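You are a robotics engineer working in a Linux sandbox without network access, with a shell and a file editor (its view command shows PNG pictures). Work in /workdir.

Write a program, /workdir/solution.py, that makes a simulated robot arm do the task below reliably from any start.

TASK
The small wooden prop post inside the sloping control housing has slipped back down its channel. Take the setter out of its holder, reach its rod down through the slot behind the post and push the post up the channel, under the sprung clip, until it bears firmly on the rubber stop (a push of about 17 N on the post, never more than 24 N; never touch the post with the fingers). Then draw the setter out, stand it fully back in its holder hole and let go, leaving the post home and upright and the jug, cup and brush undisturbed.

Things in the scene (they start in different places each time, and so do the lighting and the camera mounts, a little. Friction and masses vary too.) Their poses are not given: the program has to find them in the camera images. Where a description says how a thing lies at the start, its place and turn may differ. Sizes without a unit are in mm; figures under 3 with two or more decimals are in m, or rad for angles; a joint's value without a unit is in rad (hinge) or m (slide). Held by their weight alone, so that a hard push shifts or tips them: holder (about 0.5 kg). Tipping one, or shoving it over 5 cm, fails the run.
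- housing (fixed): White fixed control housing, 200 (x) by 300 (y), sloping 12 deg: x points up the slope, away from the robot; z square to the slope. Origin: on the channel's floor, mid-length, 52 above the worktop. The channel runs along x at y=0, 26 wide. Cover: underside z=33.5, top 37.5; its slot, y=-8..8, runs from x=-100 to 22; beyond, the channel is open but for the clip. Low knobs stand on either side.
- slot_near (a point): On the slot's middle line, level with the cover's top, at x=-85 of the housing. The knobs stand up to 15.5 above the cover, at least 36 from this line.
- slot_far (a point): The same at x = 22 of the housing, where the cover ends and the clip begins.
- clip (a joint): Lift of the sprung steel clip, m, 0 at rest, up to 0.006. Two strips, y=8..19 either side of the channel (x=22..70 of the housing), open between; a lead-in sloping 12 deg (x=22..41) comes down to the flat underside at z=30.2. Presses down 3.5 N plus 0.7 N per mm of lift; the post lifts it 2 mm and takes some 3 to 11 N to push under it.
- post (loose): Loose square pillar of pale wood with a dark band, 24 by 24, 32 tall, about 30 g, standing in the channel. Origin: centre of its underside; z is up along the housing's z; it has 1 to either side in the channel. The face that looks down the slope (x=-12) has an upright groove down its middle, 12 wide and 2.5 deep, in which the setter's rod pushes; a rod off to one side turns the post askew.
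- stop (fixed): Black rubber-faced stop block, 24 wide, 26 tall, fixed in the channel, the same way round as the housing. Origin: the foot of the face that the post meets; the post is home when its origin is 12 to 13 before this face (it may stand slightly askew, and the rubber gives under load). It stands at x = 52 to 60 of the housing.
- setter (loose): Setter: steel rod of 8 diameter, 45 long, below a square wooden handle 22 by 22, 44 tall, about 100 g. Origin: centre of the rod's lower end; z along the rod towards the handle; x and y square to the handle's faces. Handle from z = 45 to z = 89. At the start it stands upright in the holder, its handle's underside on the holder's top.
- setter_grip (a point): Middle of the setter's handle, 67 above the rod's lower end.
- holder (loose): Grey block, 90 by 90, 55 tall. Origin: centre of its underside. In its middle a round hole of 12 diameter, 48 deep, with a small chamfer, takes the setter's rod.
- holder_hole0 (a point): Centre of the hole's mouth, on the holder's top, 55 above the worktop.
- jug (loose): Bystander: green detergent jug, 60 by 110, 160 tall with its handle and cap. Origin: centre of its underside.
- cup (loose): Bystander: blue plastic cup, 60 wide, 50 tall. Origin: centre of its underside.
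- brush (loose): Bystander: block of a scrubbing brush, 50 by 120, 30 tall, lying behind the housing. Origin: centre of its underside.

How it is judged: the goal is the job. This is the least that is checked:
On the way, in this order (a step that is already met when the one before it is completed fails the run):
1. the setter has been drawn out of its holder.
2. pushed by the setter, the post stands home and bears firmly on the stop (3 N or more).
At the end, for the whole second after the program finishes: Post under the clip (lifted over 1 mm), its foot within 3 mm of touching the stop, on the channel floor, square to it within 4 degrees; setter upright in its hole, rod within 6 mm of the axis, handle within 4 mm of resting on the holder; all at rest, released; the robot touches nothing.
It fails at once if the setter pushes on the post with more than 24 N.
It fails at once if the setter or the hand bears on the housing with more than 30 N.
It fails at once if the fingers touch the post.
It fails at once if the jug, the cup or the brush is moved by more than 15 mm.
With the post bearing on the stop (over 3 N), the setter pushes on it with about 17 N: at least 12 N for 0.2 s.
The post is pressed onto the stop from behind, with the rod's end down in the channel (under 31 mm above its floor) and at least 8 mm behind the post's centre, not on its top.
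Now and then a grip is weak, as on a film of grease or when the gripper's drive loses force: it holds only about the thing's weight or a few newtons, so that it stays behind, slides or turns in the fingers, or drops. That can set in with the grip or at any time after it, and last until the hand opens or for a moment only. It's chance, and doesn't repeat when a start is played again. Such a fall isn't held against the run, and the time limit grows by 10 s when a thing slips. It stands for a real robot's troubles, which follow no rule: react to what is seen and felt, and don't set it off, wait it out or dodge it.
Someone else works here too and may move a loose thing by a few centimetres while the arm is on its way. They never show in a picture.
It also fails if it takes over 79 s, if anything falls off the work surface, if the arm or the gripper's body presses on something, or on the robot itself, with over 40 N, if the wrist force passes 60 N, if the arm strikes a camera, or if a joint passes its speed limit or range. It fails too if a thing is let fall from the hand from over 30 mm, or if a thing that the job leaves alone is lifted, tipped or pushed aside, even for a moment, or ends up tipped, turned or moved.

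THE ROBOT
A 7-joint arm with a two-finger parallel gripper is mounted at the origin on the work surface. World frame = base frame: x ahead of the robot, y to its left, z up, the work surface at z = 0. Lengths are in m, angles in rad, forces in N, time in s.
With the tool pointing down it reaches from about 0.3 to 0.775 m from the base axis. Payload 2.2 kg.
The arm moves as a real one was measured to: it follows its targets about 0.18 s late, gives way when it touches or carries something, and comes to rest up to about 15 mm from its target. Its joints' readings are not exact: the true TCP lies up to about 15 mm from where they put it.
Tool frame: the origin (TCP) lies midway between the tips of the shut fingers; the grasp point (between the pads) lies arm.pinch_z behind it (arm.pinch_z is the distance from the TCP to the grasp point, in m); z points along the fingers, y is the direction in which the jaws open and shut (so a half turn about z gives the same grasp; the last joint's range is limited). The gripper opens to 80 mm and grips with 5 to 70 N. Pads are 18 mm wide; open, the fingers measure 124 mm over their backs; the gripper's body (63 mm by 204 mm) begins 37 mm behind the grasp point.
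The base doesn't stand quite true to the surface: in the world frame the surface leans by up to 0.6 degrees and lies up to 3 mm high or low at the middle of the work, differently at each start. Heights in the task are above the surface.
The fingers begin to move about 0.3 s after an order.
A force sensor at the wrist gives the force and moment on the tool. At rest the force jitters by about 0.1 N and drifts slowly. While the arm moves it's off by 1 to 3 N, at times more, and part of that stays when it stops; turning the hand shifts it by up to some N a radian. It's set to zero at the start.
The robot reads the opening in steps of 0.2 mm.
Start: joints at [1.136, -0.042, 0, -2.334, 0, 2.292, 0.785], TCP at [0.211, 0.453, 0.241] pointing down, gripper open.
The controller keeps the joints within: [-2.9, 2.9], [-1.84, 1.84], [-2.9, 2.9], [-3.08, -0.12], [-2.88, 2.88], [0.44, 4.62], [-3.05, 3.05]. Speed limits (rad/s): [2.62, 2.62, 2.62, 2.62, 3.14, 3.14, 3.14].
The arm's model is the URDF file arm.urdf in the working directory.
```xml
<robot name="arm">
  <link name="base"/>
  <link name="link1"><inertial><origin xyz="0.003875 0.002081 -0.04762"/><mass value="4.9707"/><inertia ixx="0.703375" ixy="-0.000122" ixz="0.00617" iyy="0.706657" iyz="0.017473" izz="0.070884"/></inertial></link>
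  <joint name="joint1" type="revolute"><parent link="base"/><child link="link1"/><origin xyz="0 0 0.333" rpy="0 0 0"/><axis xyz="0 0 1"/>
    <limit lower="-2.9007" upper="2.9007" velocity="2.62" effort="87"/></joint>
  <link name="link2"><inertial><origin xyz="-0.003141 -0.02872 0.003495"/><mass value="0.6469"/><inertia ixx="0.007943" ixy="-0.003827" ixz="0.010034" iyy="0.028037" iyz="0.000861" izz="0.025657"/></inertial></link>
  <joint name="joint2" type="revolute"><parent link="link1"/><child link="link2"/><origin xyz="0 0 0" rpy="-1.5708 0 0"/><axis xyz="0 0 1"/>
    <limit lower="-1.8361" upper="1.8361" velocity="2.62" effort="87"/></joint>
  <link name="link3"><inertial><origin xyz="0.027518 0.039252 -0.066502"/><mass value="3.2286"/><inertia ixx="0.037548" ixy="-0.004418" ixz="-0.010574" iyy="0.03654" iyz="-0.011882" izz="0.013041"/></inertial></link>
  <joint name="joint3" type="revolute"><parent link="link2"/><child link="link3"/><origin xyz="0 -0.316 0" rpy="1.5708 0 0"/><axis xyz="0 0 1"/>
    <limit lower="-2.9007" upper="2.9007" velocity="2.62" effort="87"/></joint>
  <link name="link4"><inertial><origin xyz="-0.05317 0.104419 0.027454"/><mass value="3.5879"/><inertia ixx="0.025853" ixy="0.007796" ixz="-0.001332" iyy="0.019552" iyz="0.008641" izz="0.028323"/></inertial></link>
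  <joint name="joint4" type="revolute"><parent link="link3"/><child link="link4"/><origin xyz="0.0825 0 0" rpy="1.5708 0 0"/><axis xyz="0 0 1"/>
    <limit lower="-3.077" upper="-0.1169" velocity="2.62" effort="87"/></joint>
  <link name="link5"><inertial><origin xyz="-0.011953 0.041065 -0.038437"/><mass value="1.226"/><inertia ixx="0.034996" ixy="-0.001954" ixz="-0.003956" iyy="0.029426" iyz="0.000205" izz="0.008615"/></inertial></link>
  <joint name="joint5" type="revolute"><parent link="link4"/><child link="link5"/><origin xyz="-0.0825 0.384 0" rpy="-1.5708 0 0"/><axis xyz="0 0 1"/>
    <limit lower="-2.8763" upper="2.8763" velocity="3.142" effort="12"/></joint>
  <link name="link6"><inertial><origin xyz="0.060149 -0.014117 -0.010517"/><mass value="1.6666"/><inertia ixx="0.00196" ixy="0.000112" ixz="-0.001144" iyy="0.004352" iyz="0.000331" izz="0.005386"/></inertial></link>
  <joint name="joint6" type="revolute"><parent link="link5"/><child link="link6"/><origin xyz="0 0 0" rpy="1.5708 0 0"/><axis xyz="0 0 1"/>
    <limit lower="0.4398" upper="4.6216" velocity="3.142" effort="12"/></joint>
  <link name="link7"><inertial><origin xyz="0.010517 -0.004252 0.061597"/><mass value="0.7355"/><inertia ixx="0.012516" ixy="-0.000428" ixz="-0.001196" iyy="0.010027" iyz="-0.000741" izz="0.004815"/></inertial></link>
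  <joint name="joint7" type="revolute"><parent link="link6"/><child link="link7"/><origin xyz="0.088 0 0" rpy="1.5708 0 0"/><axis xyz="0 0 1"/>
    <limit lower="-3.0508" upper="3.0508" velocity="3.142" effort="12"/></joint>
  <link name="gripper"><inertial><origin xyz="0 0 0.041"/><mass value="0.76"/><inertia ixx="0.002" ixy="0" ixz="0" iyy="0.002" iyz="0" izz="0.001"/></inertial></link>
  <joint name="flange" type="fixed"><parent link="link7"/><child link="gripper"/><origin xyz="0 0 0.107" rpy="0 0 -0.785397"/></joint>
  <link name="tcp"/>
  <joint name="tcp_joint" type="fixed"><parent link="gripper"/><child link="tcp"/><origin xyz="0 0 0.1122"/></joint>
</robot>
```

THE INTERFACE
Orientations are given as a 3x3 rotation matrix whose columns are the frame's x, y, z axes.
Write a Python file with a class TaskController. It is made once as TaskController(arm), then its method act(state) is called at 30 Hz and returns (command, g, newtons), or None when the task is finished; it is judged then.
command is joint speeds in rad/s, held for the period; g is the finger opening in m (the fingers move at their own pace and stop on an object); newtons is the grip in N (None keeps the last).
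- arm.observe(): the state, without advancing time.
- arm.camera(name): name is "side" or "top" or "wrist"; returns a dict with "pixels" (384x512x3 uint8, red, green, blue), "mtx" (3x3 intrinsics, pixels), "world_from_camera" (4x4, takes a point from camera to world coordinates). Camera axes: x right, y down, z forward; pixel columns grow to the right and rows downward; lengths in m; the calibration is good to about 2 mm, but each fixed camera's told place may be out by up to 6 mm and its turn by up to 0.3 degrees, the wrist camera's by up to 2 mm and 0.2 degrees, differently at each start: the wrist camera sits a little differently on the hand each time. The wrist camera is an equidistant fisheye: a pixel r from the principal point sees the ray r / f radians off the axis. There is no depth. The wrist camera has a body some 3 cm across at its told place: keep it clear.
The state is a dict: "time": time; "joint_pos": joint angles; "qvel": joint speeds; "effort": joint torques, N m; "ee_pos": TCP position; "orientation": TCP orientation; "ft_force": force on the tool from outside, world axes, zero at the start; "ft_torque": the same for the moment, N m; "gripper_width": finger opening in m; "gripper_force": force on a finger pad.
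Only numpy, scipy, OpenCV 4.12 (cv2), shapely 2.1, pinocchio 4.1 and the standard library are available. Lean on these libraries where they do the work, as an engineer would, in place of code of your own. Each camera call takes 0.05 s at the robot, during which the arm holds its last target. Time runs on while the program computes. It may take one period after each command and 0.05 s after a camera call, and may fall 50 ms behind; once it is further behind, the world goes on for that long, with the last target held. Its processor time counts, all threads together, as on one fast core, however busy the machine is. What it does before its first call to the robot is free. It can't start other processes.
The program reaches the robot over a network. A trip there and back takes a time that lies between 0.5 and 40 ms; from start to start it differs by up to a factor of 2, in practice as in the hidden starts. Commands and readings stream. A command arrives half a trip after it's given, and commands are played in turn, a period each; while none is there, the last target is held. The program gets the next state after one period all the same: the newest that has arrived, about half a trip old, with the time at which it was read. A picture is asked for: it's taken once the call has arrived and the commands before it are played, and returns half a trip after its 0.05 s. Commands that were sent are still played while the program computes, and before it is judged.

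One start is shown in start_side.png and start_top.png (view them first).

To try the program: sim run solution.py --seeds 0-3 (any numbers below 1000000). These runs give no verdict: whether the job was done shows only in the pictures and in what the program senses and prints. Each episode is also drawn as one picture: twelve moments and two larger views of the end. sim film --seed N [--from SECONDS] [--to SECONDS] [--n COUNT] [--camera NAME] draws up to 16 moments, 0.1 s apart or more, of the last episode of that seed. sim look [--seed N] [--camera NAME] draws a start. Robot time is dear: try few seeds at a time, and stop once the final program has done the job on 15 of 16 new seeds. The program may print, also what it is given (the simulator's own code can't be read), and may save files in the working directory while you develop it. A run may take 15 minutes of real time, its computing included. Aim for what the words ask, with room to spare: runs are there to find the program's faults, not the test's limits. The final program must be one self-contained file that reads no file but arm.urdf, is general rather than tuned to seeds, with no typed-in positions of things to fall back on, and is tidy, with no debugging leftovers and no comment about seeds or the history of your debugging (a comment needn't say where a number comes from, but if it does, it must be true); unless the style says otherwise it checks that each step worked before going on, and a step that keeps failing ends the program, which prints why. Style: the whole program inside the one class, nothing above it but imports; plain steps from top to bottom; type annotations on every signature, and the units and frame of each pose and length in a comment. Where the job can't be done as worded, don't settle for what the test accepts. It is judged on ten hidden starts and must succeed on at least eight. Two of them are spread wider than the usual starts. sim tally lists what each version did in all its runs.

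```bash
cd /workdir; ls -la; sim --help; nproc; python3 -V
```

View /workdir/start_side.png

View /workdir/start_top.png

```text
total 504
drwxr-xr-x  3 agent agent   4096 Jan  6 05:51 .
drwxr-xr-x 23 root  root    4096 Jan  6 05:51 ..
-rw-r--r--  1 agent agent   3568 Jan  1  1970 arm.urdf
drwxr-xr-x  2 agent agent   4096 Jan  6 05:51 pics
-rw-r--r--  1 agent agent 241710 Jan  1  1970 start_side.png
-rw-r--r--  1 agent agent 252961 Jan  1  1970 start_top.png
usage: sim [-h] {run,look,film,tally} ...

positional arguments:
  {run,look,film,tally}

options:
  -h, --help            show this help message and exit
4
Python 3.13.15
```

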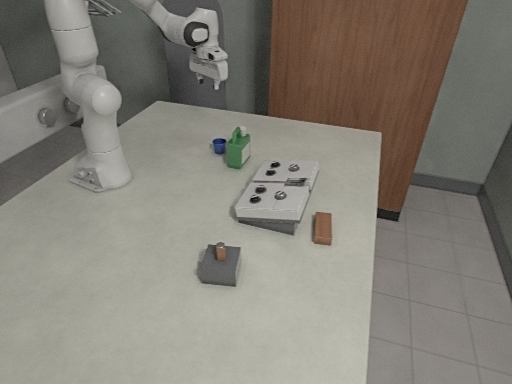

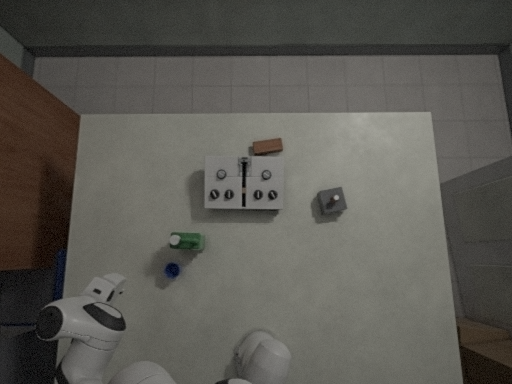

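```bash
cd /workdir; sim run --help; sim look --help; sim film --help; sim tally; ls pics; cat arm.urdf | head -5; python3 -c "import matplotlib; print(matplotlib.__version__)"; pip list 2>/dev/null
```

```bash
cd /workdir; for s in 1 2 3 4 5 6; do sim look --seed $s --camera top; done; sim look --seed 1 --camera wrist; ls pics
```

```text
usage: sim run [-h] [--seeds SEEDS] [--film] program

positional arguments:
  program

options:
  -h, --help     show this help message and exit
  --seeds SEEDS
  --film
usage: sim look [-h] [--seed SEED] [--camera CAMERA]

options:
  -h, --help       show this help message and exit
  --seed SEED
  --camera CAMERA
usage: sim film [-h] [--seed SEED] [--from START] [--to STOP] [--n N]
                [--camera CAMERA]

options:
  -h, --help       show this help message and exit
  --seed SEED
  --from START
  --to STOP
  --n N
  --camera CAMERA
no runs yet
<robot name="arm">
  <link name="base"/>
  <link name="link1"><inertial><origin xyz="0.003875 0.002081 -0.04762"/><mass value="4.9707"/><inertia ixx="0.703375" ixy="-0.000122" ixz="0.00617" iyy="0.706657" iyz="0.017473" izz="0.070884"/></inertial></link>
  <joint name="joint1" type="revolute"><parent link="base"/><child link="link1"/><origin xyz="0 0 0.333" rpy="0 0 0"/><axis xyz="0 0 1"/>
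    <limit lower="-2.9007" upper="2.9007" velocity="2.62" effort="87"/></joint>
Traceback (most recent call last):
  File "<string>", line 1, in <module>
    import matplotlib; print(matplotlib.__version__)
    ^^^^^^^^^^^^^^^^^
ModuleNotFoundError: No module named 'matplotlib'
```

```text
picture: /workdir/pics/look_1.png
picture: /workdir/pics/look_2.png
picture: /workdir/pics/look_3.png
picture: /workdir/pics/look_4.png
picture: /workdir/pics/look_5.png
picture: /workdir/pics/look_6.png
picture: /workdir/pics/look_7.png
look_1.png
look_2.png
look_3.png
look_4.png
look_5.png
look_6.png
look_7.png
```

```bash
cd /workdir; python3 -c "
import cv2,numpy as np
im=[cv2.imread(f'pics/look_{i}.png') for i in range(1,7)]
print(im[0].shape)
cv2.imwrite('m.png',np.vstack([np.hstack(im[:3]),np.hstack(im[3:])]))"
```

View /workdir/m.png

View /workdir/pics/look_7.png

```text
(384, 512, 3)
```

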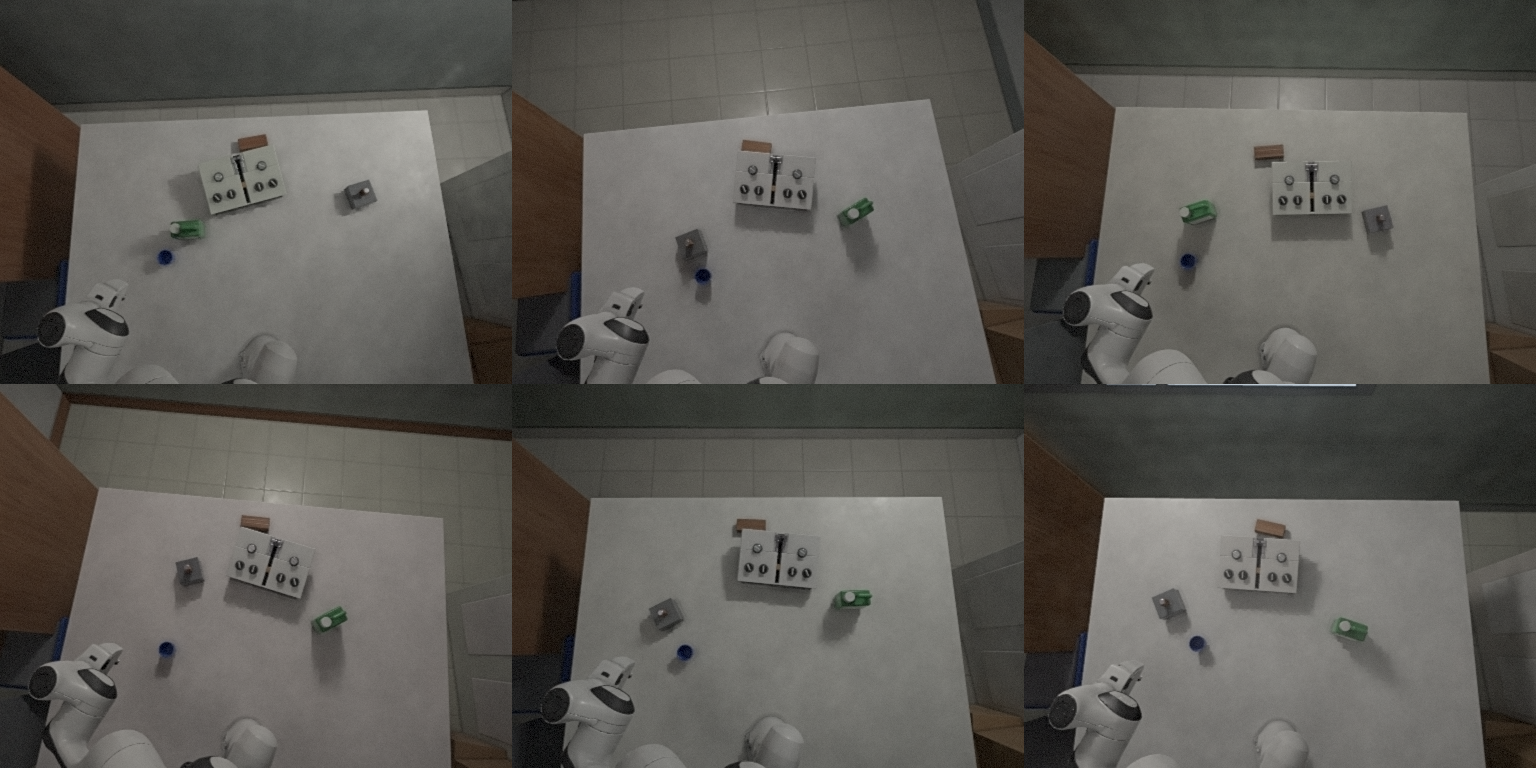

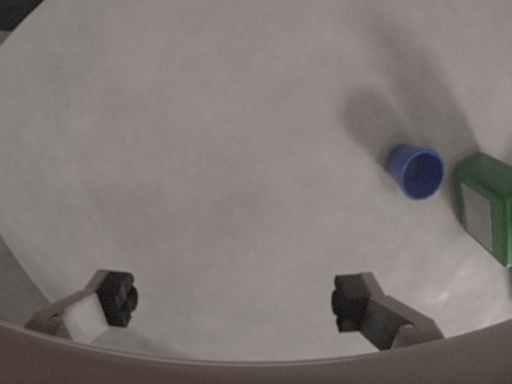

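```bash
mkdir -p /workdir/dev /workdir/data; cd /workdir; cat > dev/probe0.py <<'E'
import numpy as np, pickle, time, os, sys
class TaskController:
    def __init__(s, arm):
        s.arm=arm
        print([a for a in dir(arm) if not a.startswith('__')], arm.pinch_z, os.getcwd())
    def act(s, st):
        np.set_printoptions(precision=4,suppress=True)
        print(st)
        d={}
        for n in ('top','side','wrist'):
            c=s.arm.camera(n); d[n]=c
            print(n,c.keys(),c['mtx'],c['world_from_camera'],sep='\n')
        T=np.eye(4);T[:3,:3]=st['orientation'];T[:3,3]=st['ee_pos']
        print(np.linalg.inv(T)@d['wrist']['world_from_camera'])
        k=len([f for f in os.listdir('data') if f.startswith('start')])
        pickle.dump(d,open(f'data/start{k}.pkl','wb'))
        return None
E
sim run dev/probe0.py --seeds 0-1; ls data pics
```

```text
seed 0: ran (1.46 s)
  peaks (forces smoothed over 0.04 s; joint_speed as a share of its limit): {'wrist_N': 0.03, 'joint_speed': 0.0}
  printed:
    ['PlanningError', 'camera', 'observe', 'pinch_z'] 0.0088 /workdir
    {'time': 0.0, 'joint_pos': array([ 1.1359, -0.0406,  0.0001, -2.335 ,  0.    ,  2.2924,  0.7854]), 'qvel': array([-0.0024, -0.0008, -0.0018, -0.0003,  0.001 ,  0.0037,  0.0004]), 'effort': array([ -0.0741, -27.1516,  -0.1014,  20.8134,   0.4622,   2.3069,
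             0.0203]), 'ee_pos': array([0.2104, 0.4531, 0.2403]), 'orientation': array([[ 0.4212,  0.907 , -0.0009],
           [ 0.907 , -0.4212, -0.0019],
           [-0.002 ,  0.    , -1.    ]]), 'ft_force': array([0., 0., 0.]), 'ft_torque': array([-0.0015, -0.001 , -0.0022]), 'gripper_force': 0.0, 'gripper_width': 0.080541}
    top
    dict_keys(['pixels', 'mtx', 'world_from_camera'])
    [[308.0562   0.     259.2865]
     [  0.     308.0562 199.4407]
     [  0.       0.       1.    ]]
    [[-0.0264 -0.9797  0.1989  0.337 ]
     [-0.9996  0.0274  0.0023 -0.0162]
     [-0.0077 -0.1988 -0.98    1.2043]
     [ 0.      0.      0.      1.    ]]
    side
    dict_keys(['pixels', 'mtx', 'world_from_camera'])
    [[355.5932   0.     256.9801]
     [  0.     355.5932 188.4243]
     [  0.       0.       1.    ]]
    [[ 0.9615  0.1597 -0.2238  0.8197]
     [ 0.2748 -0.5289  0.803  -0.9239]
     [ 0.0098 -0.8335 -0.5524  0.7138]
     [ 0.      0.      0.      1.    ]]
    wrist
    dict_keys(['pixels', 'mtx', 'world_from_camera'])
    [[297.3186   0.     254.1294]
     [  0.     297.3186 189.8047]
     [  0.       0.       1.    ]]
    [[ 0.907  -0.3953 -0.1454  0.249 ]
     [-0.4211 -0.8516 -0.3121  0.5161]
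     [-0.0004  0.3443 -0.9389  0.3334]
     [ 0.      0.      0.      1.    ]]
    [[ 0.0001 -0.9396 -0.3424  0.0732]
     [ 1.      0.0002 -0.0004  0.0085]
     [ 0.0004 -0.3424  0.9396 -0.0933]
     [ 0.      0.      0.      1.    ]]
seed 1: ran (1.46 s)
  peaks (forces smoothed over 0.04 s; joint_speed as a share of its limit): {'wrist_N': 0.04, 'joint_speed': 0.0}
  printed:
    ['PlanningError', 'camera', 'observe', 'pinch_z'] 0.0088 /workdir
    {'time': 0.0, 'joint_pos': array([ 1.1359, -0.0406,  0.0001, -2.335 ,  0.    ,  2.2924,  0.7854]), 'qvel': array([-0.002 , -0.0001,  0.0022,  0.0018,  0.0012,  0.0019,  0.0012]), 'effort': array([ -0.2121, -26.9442,  -0.2384,  20.9196,   0.4743,   2.326 ,
             0.0199]), 'ee_pos': array([0.2104, 0.4531, 0.2403]), 'orientation': array([[ 0.4212,  0.907 , -0.0009],
           [ 0.907 , -0.4212, -0.0019],
           [-0.002 ,  0.    , -1.    ]]), 'ft_force': array([0., 0., 0.]), 'ft_torque': array([ 0.0022, -0.0051,  0.0015]), 'gripper_force': 0.0, 'gripper_width': 0.080541}
    top
    dict_keys(['pixels', 'mtx', 'world_from_camera'])
    [[308.0562   0.     259.2865]
     [  0.     308.0562 199.4407]
     [  0.       0.       1.    ]]
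    [[-0.041  -0.9792  0.1989  0.3295]
     [-0.9991  0.0419  0.0002  0.0018]
     [-0.0085 -0.1987 -0.98    1.2245]
     [ 0.      0.      0.      1.    ]]
    side
    dict_keys(['pixels', 'mtx', 'world_from_camera'])
    [[355.5932   0.     256.9801]
     [  0.     355.5932 188.4243]
     [  0.       0.       1.    ]]
    [[ 0.9664  0.1194 -0.2276  0.8252]
     [ 0.2551 -0.5548  0.7919 -0.9052]
     [-0.0317 -0.8234 -0.5666  0.7288]
     [ 0.      0.      0.      1.    ]]
    wrist
    dict_keys(['pixels', 'mtx', 'world_from_camera'])
    [[297.3186   0.     254.1294]
     [  0.     297.3186 189.8047]
     [  0.       0.       1.    ]]
    [[ 0.907  -0.3953 -0.1454  0.249 ]
     [-0.4211 -0.8516 -0.3121  0.5161]
     [-0.0004  0.3443 -0.9389  0.3334]
     [ 0.      0.      0.      1.    ]]
    [[ 0.0001 -0.9396 -0.3424  0.0732]
     [ 1.      0.0002 -0.0004  0.0085]
     [ 0.0004 -0.3424  0.9396 -0.0933]
     [ 0.      0.      0.      1.    ]]
2 run
data:
start0.pkl
start1.pkl

pics:
look_1.png
look_2.png
look_3.png
look_4.png
look_5.png
look_6.png
look_7.png
```

```bash
cd /workdir; cat > dev/rect.py <<'E'
import pickle,cv2,numpy as np
def rect(c,z,x0=0.15,x1=0.85,y0=-0.55,y1=0.55,res=0.001):
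    X,Y=np.meshgrid(np.arange(x1,x0,-res),np.arange(y1,y0,-res),indexing='ij')
    P=np.stack([X,Y,np.full_like(X,z)],-1); T=c['world_from_camera']
    p=(P-T[:3,3])@T[:3,:3]; uv=(p/p[...,2:])@c['mtx'].T
    return cv2.remap(c['pixels'],uv[...,0].astype('f4'),uv[...,1].astype('f4'),cv2.INTER_CUBIC)
if __name__=='__main__':
    o=[]
    for k in (0,1):
        d=pickle.load(open(f'data/start{k}.pkl','rb'))
        o.append(rect(d['top'],0.09)[...,::-1])
    cv2.imwrite('m.png',np.vstack(o))
E
python3 dev/rect.py
```

View /workdir/m.png

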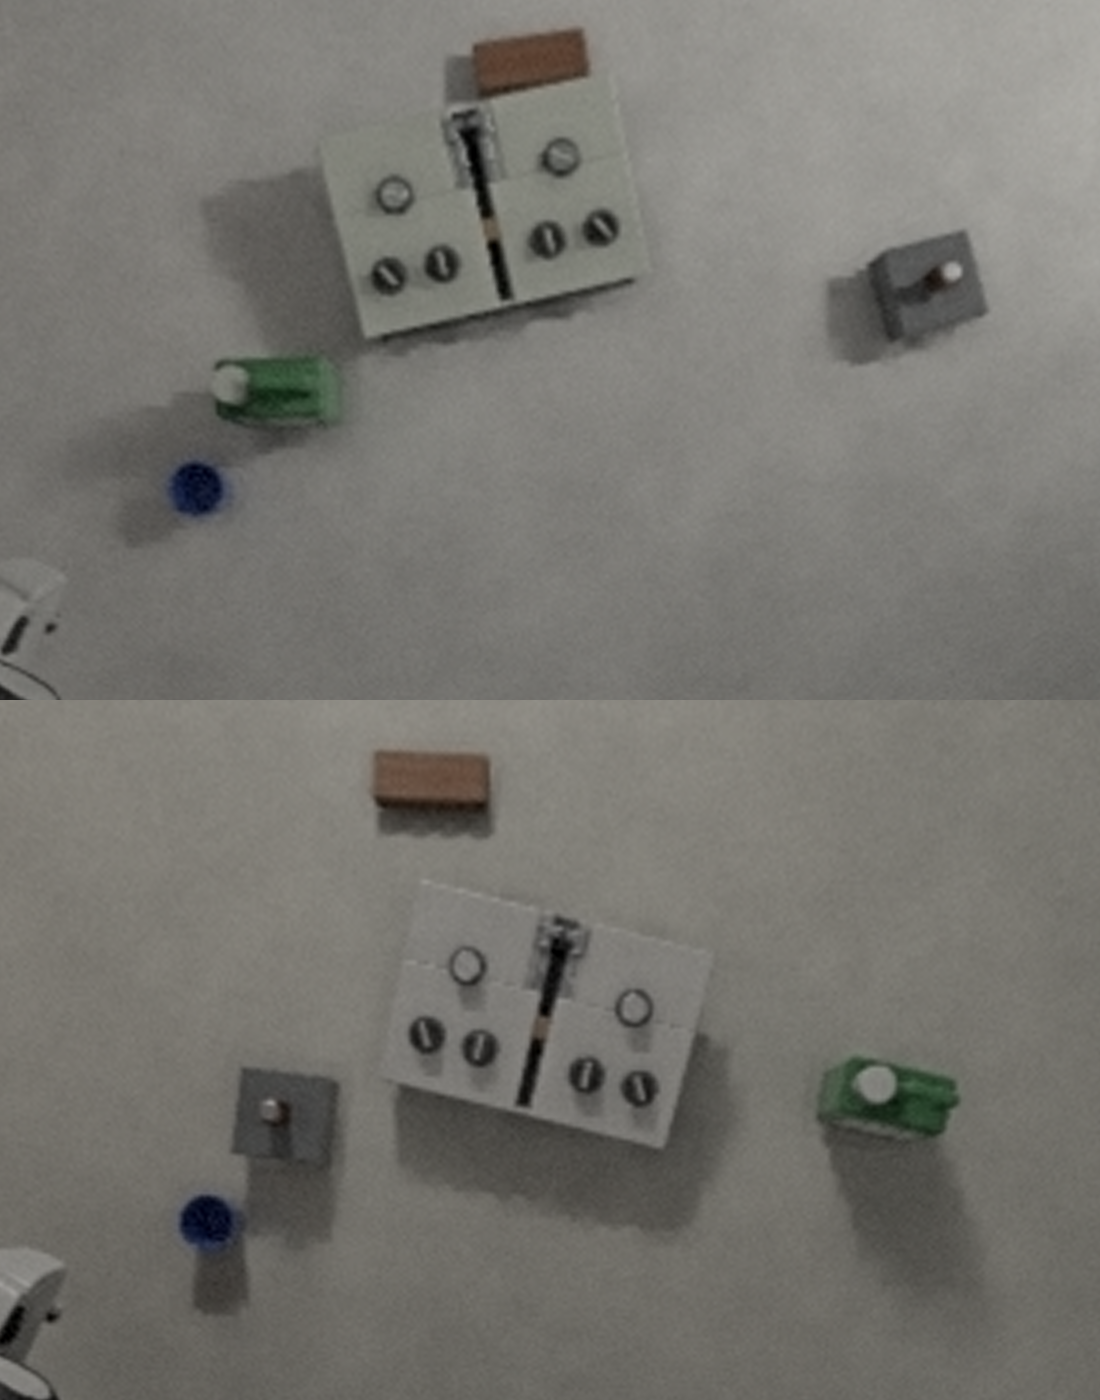

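```bash
cd /workdir; cat > dev/probe1.py <<'E'
import numpy as np, pickle, pinocchio as pin
from scipy.spatial.transform import Rotation as Rot
class TaskController:
    def __init__(s, arm):
        s.arm=arm; s.m=pin.buildModelFromUrdf('arm.urdf'); s.d=s.m.createData(); s.f=s.m.getFrameId('tcp')
        s.g=s.run(); s.log=[]; s.pics=[]; s.w=0.08; s.N=40; s.q=None
    def fk(s,q):
        pin.framesForwardKinematics(s.m,s.d,q); return s.d.oMf[s.f].homogeneous.copy()
    def ik(s,T,q):
        q=q.copy()
        for i in range(20):
            A=s.fk(q); e=np.r_[T[:3,3]-A[:3,3],pin.log3(T[:3,:3]@A[:3,:3].T)]
            J=pin.computeFrameJacobian(s.m,s.d,q,s.f,pin.LOCAL_WORLD_ALIGNED)
            q+=np.linalg.pinv(J)@e
            if np.abs(e).max()<1e-6:break
        return q
    def act(s,st):
        s.st=st
        if s.q is None: s.q=np.array(st['joint_pos'])
        try: v=next(s.g)
        except StopIteration:
            pickle.dump((s.log,s.pics),open('data/probe1.pkl','wb')); return None
        s.log.append((st,s.q.copy(),s.fk(s.q)))
        s.q=s.q+v/30
        return v,s.w,s.N
    def move(s,p,R,T):
        A=s.fk(s.q); n=int(T*30); w=pin.log3(R@A[:3,:3].T)
        for i in range(1,n+1):
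            u=i/n; u=u**3*(10-15*u+6*u*u); B=np.eye(4); B[:3,3]=A[:3,3]+u*(np.array(p)-A[:3,3]); B[:3,:3]=pin.exp3(u*w)@A[:3,:3]
            yield (s.ik(B,s.q)-s.q)*30
    def wait(s,T):
        for i in range(int(T*30)): yield np.zeros(7)
    def snap(s,name):
        yield from s.wait(0.8)
        s.pics.append((name,s.st,{n:s.arm.camera(n) for n in('wrist','top','side')}))
        print(name,s.st['time'],(s.st['ee_pos']-s.fk(s.q)[:3,3]).round(4),s.st['ft_force'].round(2))
        yield np.zeros(7)
    def R(s,yaw,pitch=0): return Rot.from_euler('ZY',[yaw,-pitch]).as_matrix()@np.diag([1,-1,-1.])
    def run(s):
        yield from s.move([0.21,0.45,0.30],s.R(1.13),0.8)
        yield from s.move([0.40,0.275,0.26],s.R(0),2); yield from s.snap('h0')
        yield from s.move([0.43,0.275,0.19],s.R(0),1); yield from s.snap('h1')
        yield from s.move([0.43,0.275,0.14],s.R(0),1); yield from s.snap('h2')
        yield from s.move([0.43,0.275,0.26],s.R(0),1)
        y=-0.22
        yield from s.move([0.48,0.015,0.30],s.R(y),2); yield from s.snap('b0')
        yield from s.move([0.48,0.015,0.22],s.R(y),1); yield from s.snap('b1')
        yield from s.move([0.46,0.02,0.16],s.R(y,0.21),1); yield from s.snap('b2')
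        yield from s.move([0.46,0.02,0.12],s.R(y,0.21),1); yield from s.snap('b3')
        yield from s.move([0.53,0.005,0.135],s.R(y,0.21),3); yield from s.snap('b4')
        yield from s.move([0.46,0.02,0.12],s.R(y,0.21),3); yield from s.snap('b5')
E
sim run dev/probe1.py --seeds 0
python3 -c "
import pickle,cv2,numpy as np
l,p=pickle.load(open('data/probe1.pkl','rb'))
im=[cv2.resize(x[2]['wrist']['pixels'][...,::-1],None,fx=1.6,fy=1.6,interpolation=cv2.INTER_CUBIC) for x in p]
cv2.imwrite('m.png',np.vstack([np.hstack(im[:2]),np.hstack(im[2:4])]))
cv2.imwrite('m2.png',np.vstack([np.hstack(im[4:6]),np.hstack(im[6:8])]))
"
```

View /workdir/m.png

View /workdir/m2.png

```text
seed 0: ran (27.01 s)
  peaks (forces smoothed over 0.04 s; joint_speed as a share of its limit): {'wrist_N': 1.24, 'joint_speed': 0.27}
  printed:
    h0 3.6 [-0.0063 -0.0001 -0.0009] [ 0.52 -0.36 -0.11]
    h1 5.5917 [-0.0073 -0.0013 -0.0025] [ 0.34 -0.53 -0.02]
    h2 7.5833 [-0.0024 -0.0004 -0.001 ] [ 0.67 -0.42  0.14]
    b0 11.5667 [ 0.      0.0058 -0.0089] [ 0.59 -0.5   0.08]
    b1 13.5583 [-0.0027  0.0004 -0.001 ] [ 0.59 -0.81  0.22]
    b2 15.55 [-0.0019  0.0024 -0.0005] [ 0.62 -0.8   0.2 ]
    b3 17.5417 [-0.0036  0.0024 -0.0003] [ 0.76 -0.77  0.52]
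    b4 21.525 [-0.0063  0.002   0.    ] [ 0.7  -0.43  0.23]
    b5 25.5167 [ 0.0032 -0.0012 -0.006 ] [ 0.6  -0.35  0.2 ]
seed 0 drawn, picture: /workdir/pics/film_3_0.png
1 run
```

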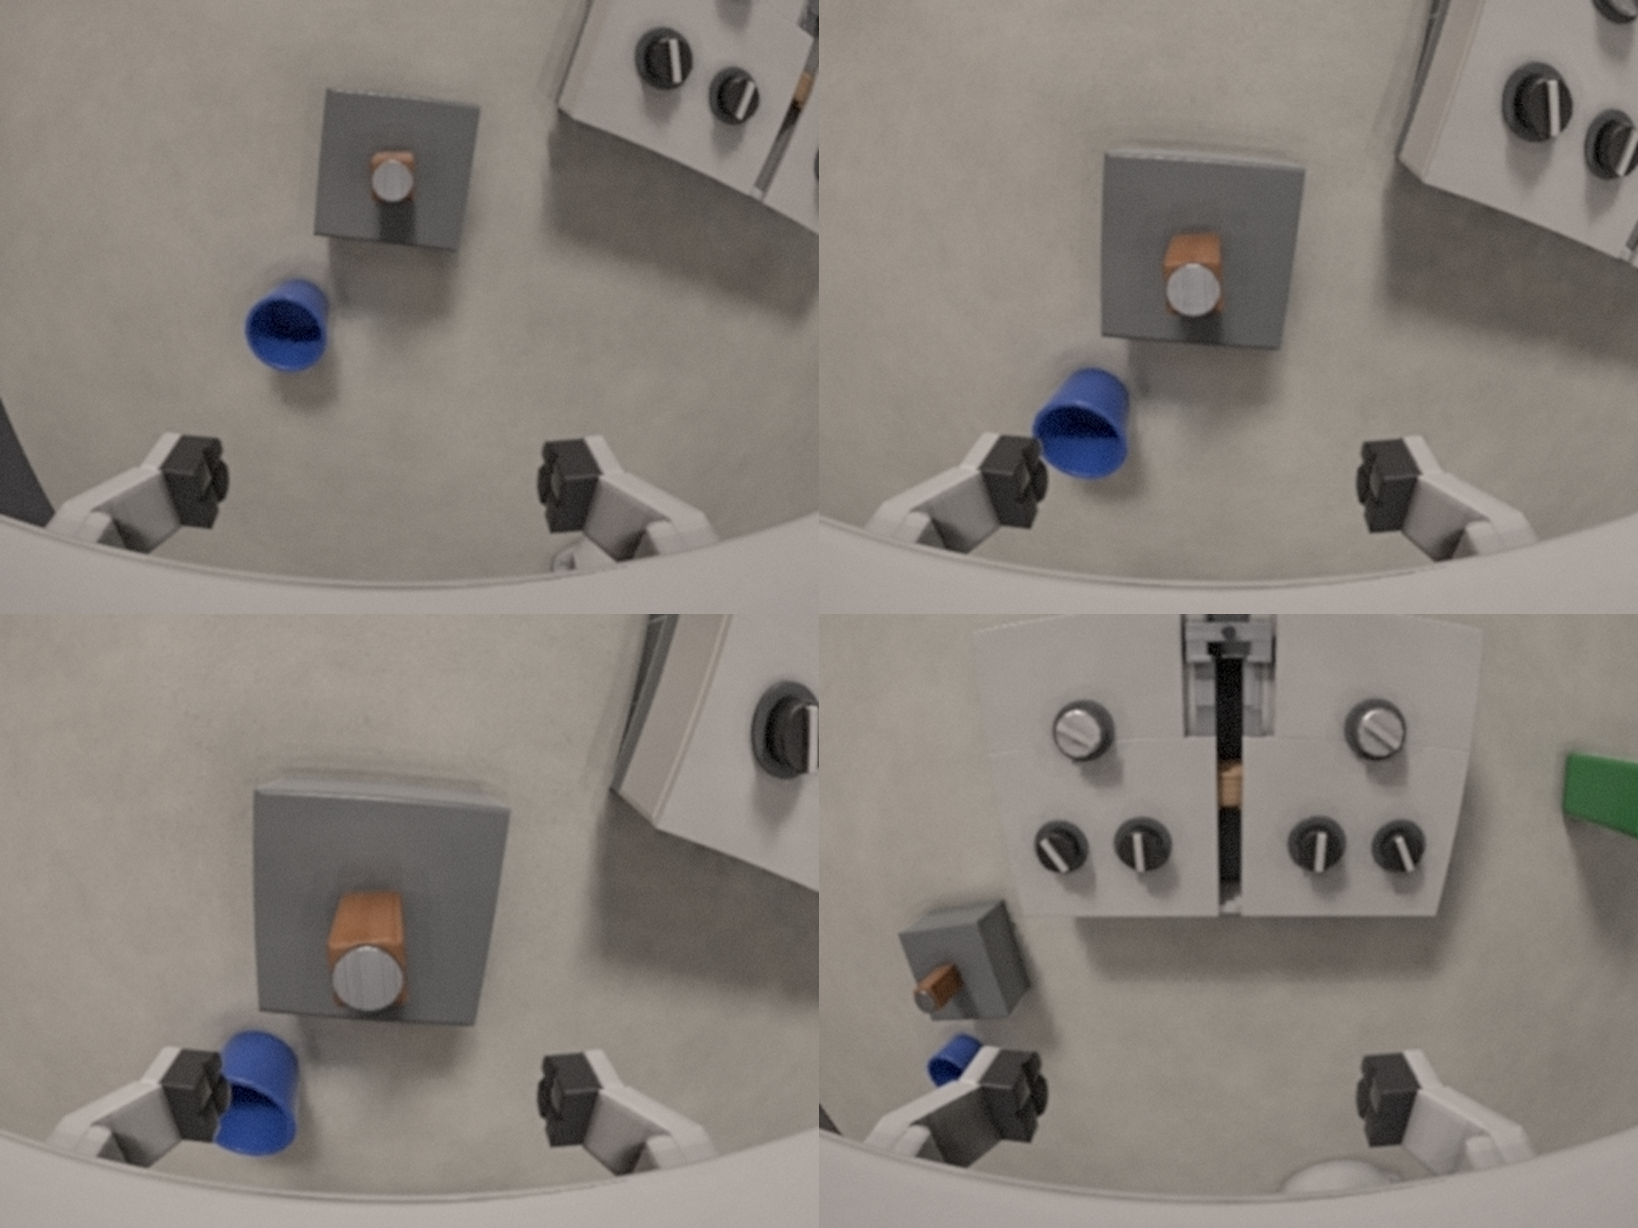

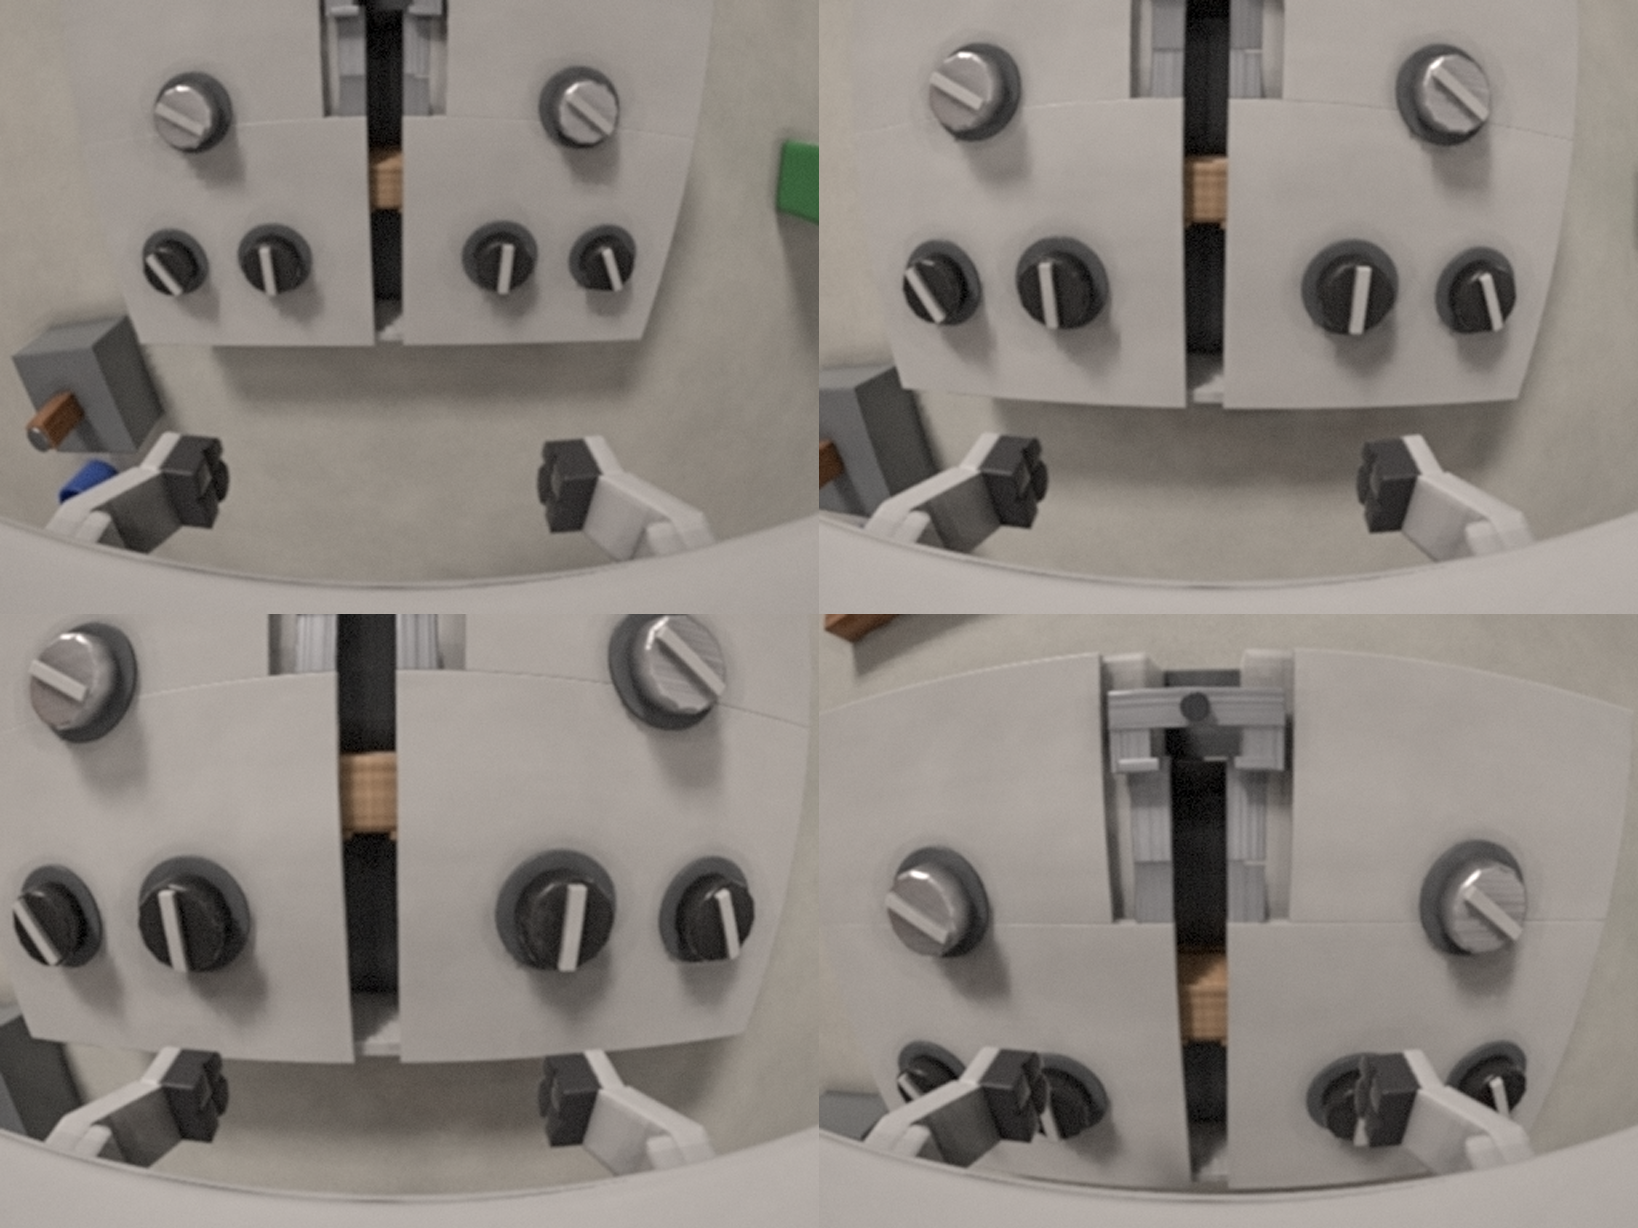

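```bash
cd /workdir; cat > dev/plot.py <<'E'
import cv2,numpy as np
def plot(panels,fn,W=1500,H=190):
    out=[]
    cols=[(200,0,0),(0,140,0),(0,0,220),(0,0,0),(200,0,200),(0,160,200),(160,160,0)]
    for name,t,Y in panels:
        Y=np.asarray(Y,float).reshape(len(t),-1); t=np.asarray(t); im=np.full((H,W,3),255,np.uint8)
        lo,hi=np.nanmin(Y),np.nanmax(Y); hi+=1e-9
        fx=lambda t_:(60+(t_-t[0])/(t[-1]-t[0])*(W-70)); fy=lambda y:(H-15-(y-lo)/(hi-lo)*(H-25))
        st=1 if t[-1]-t[0]<40 else 2
        for k in range(int(t[0])+1,int(t[-1])+1,st):
            cv2.line(im,(int(fx(k)),0),(int(fx(k)),H),(230,230,230)); cv2.putText(im,str(k),(int(fx(k)),H-2),0,.35,(0,0,0))
        for y in np.linspace(lo,hi,5):
            cv2.line(im,(60,int(fy(y))),(W,int(fy(y))),(230,230,230)); cv2.putText(im,f'{y:.3g}',(2,int(fy(y))+4),0,.4,(0,0,0))
        if lo<0<hi: cv2.line(im,(60,int(fy(0))),(W,int(fy(0))),(150,150,150))
        for j in range(Y.shape[1]):
            cv2.polylines(im,[np.c_[fx(t),fy(np.nan_to_num(Y[:,j]))].astype(np.int32)],False,cols[j%7],1,cv2.LINE_AA)
        cv2.putText(im,name,(70,14),0,.5,(0,0,0)); out.append(im)
    cv2.imwrite(fn,np.vstack(out))
E
cat > dev/ident.py <<'E'
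import pickle,numpy as np,pinocchio as pin,sys
sys.path.insert(0,'dev'); from plot import plot
np.set_printoptions(precision=3,suppress=True,linewidth=150)
l,p=pickle.load(open('data/probe1.pkl','rb'))
m=pin.buildModelFromUrdf('arm.urdf');d=m.createData();f=m.getFrameId('tcp')
t=np.array([x[0]['time'] for x in l]);q=np.array([x[0]['joint_pos'] for x in l]);qt=np.array([x[1] for x in l]);v=np.array([x[0]['qvel'] for x in l])
tau=np.array([x[0]['effort']-pin.computeGeneralizedGravity(m,d,x[0]['joint_pos']) for x in l])
print(np.diff(t)[:20], q[100:110]*1000)
plot([(f'j{j+1} err mrad, vel*100, tau*10',t,np.c_[np.clip((qt-q)[:,j]*1000,-60,60),np.clip(v[:,j]*100,-60,60),tau[:,j]*10]) for j in range(7)]+[('F',t,[x[0]['ft_force'] for x in l])],'m.png')
E
python3 dev/ident.py
```

View /workdir/m.png

```text
[0.033 0.033 0.033 0.033 0.033 0.033 0.033 0.033 0.033 0.033 0.033 0.033 0.033 0.033 0.033 0.033 0.033 0.033 0.033 0.033] [[  827.133  -122.421  -219.782 -2370.274   -14.516  2239.202  1387.048]
 [  827.136  -122.419  -219.782 -2370.274   -14.523  2239.2    1387.067]
 [  827.138  -122.42   -219.775 -2370.271   -14.523  2239.208  1387.092]
 [  827.135  -122.419  -219.776 -2370.274   -14.516  2239.206  1387.098]
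 [  827.137  -122.415  -219.777 -2370.277   -14.52   2239.208  1387.107]
 [  827.134  -122.421  -219.776 -2370.272   -14.523  2239.206  1387.115]
 [  827.134  -122.416  -219.78  -2370.27    -14.516  2239.203  1387.12 ]
 [  827.141  -122.425  -219.779 -2370.272   -14.523  2239.206  1387.117]
 [  827.138  -122.425  -219.775 -2370.263   -14.516  2239.204  1387.119]
 [  827.131  -122.422  -219.778 -2370.276   -14.522  2239.208  1387.12 ]]
```

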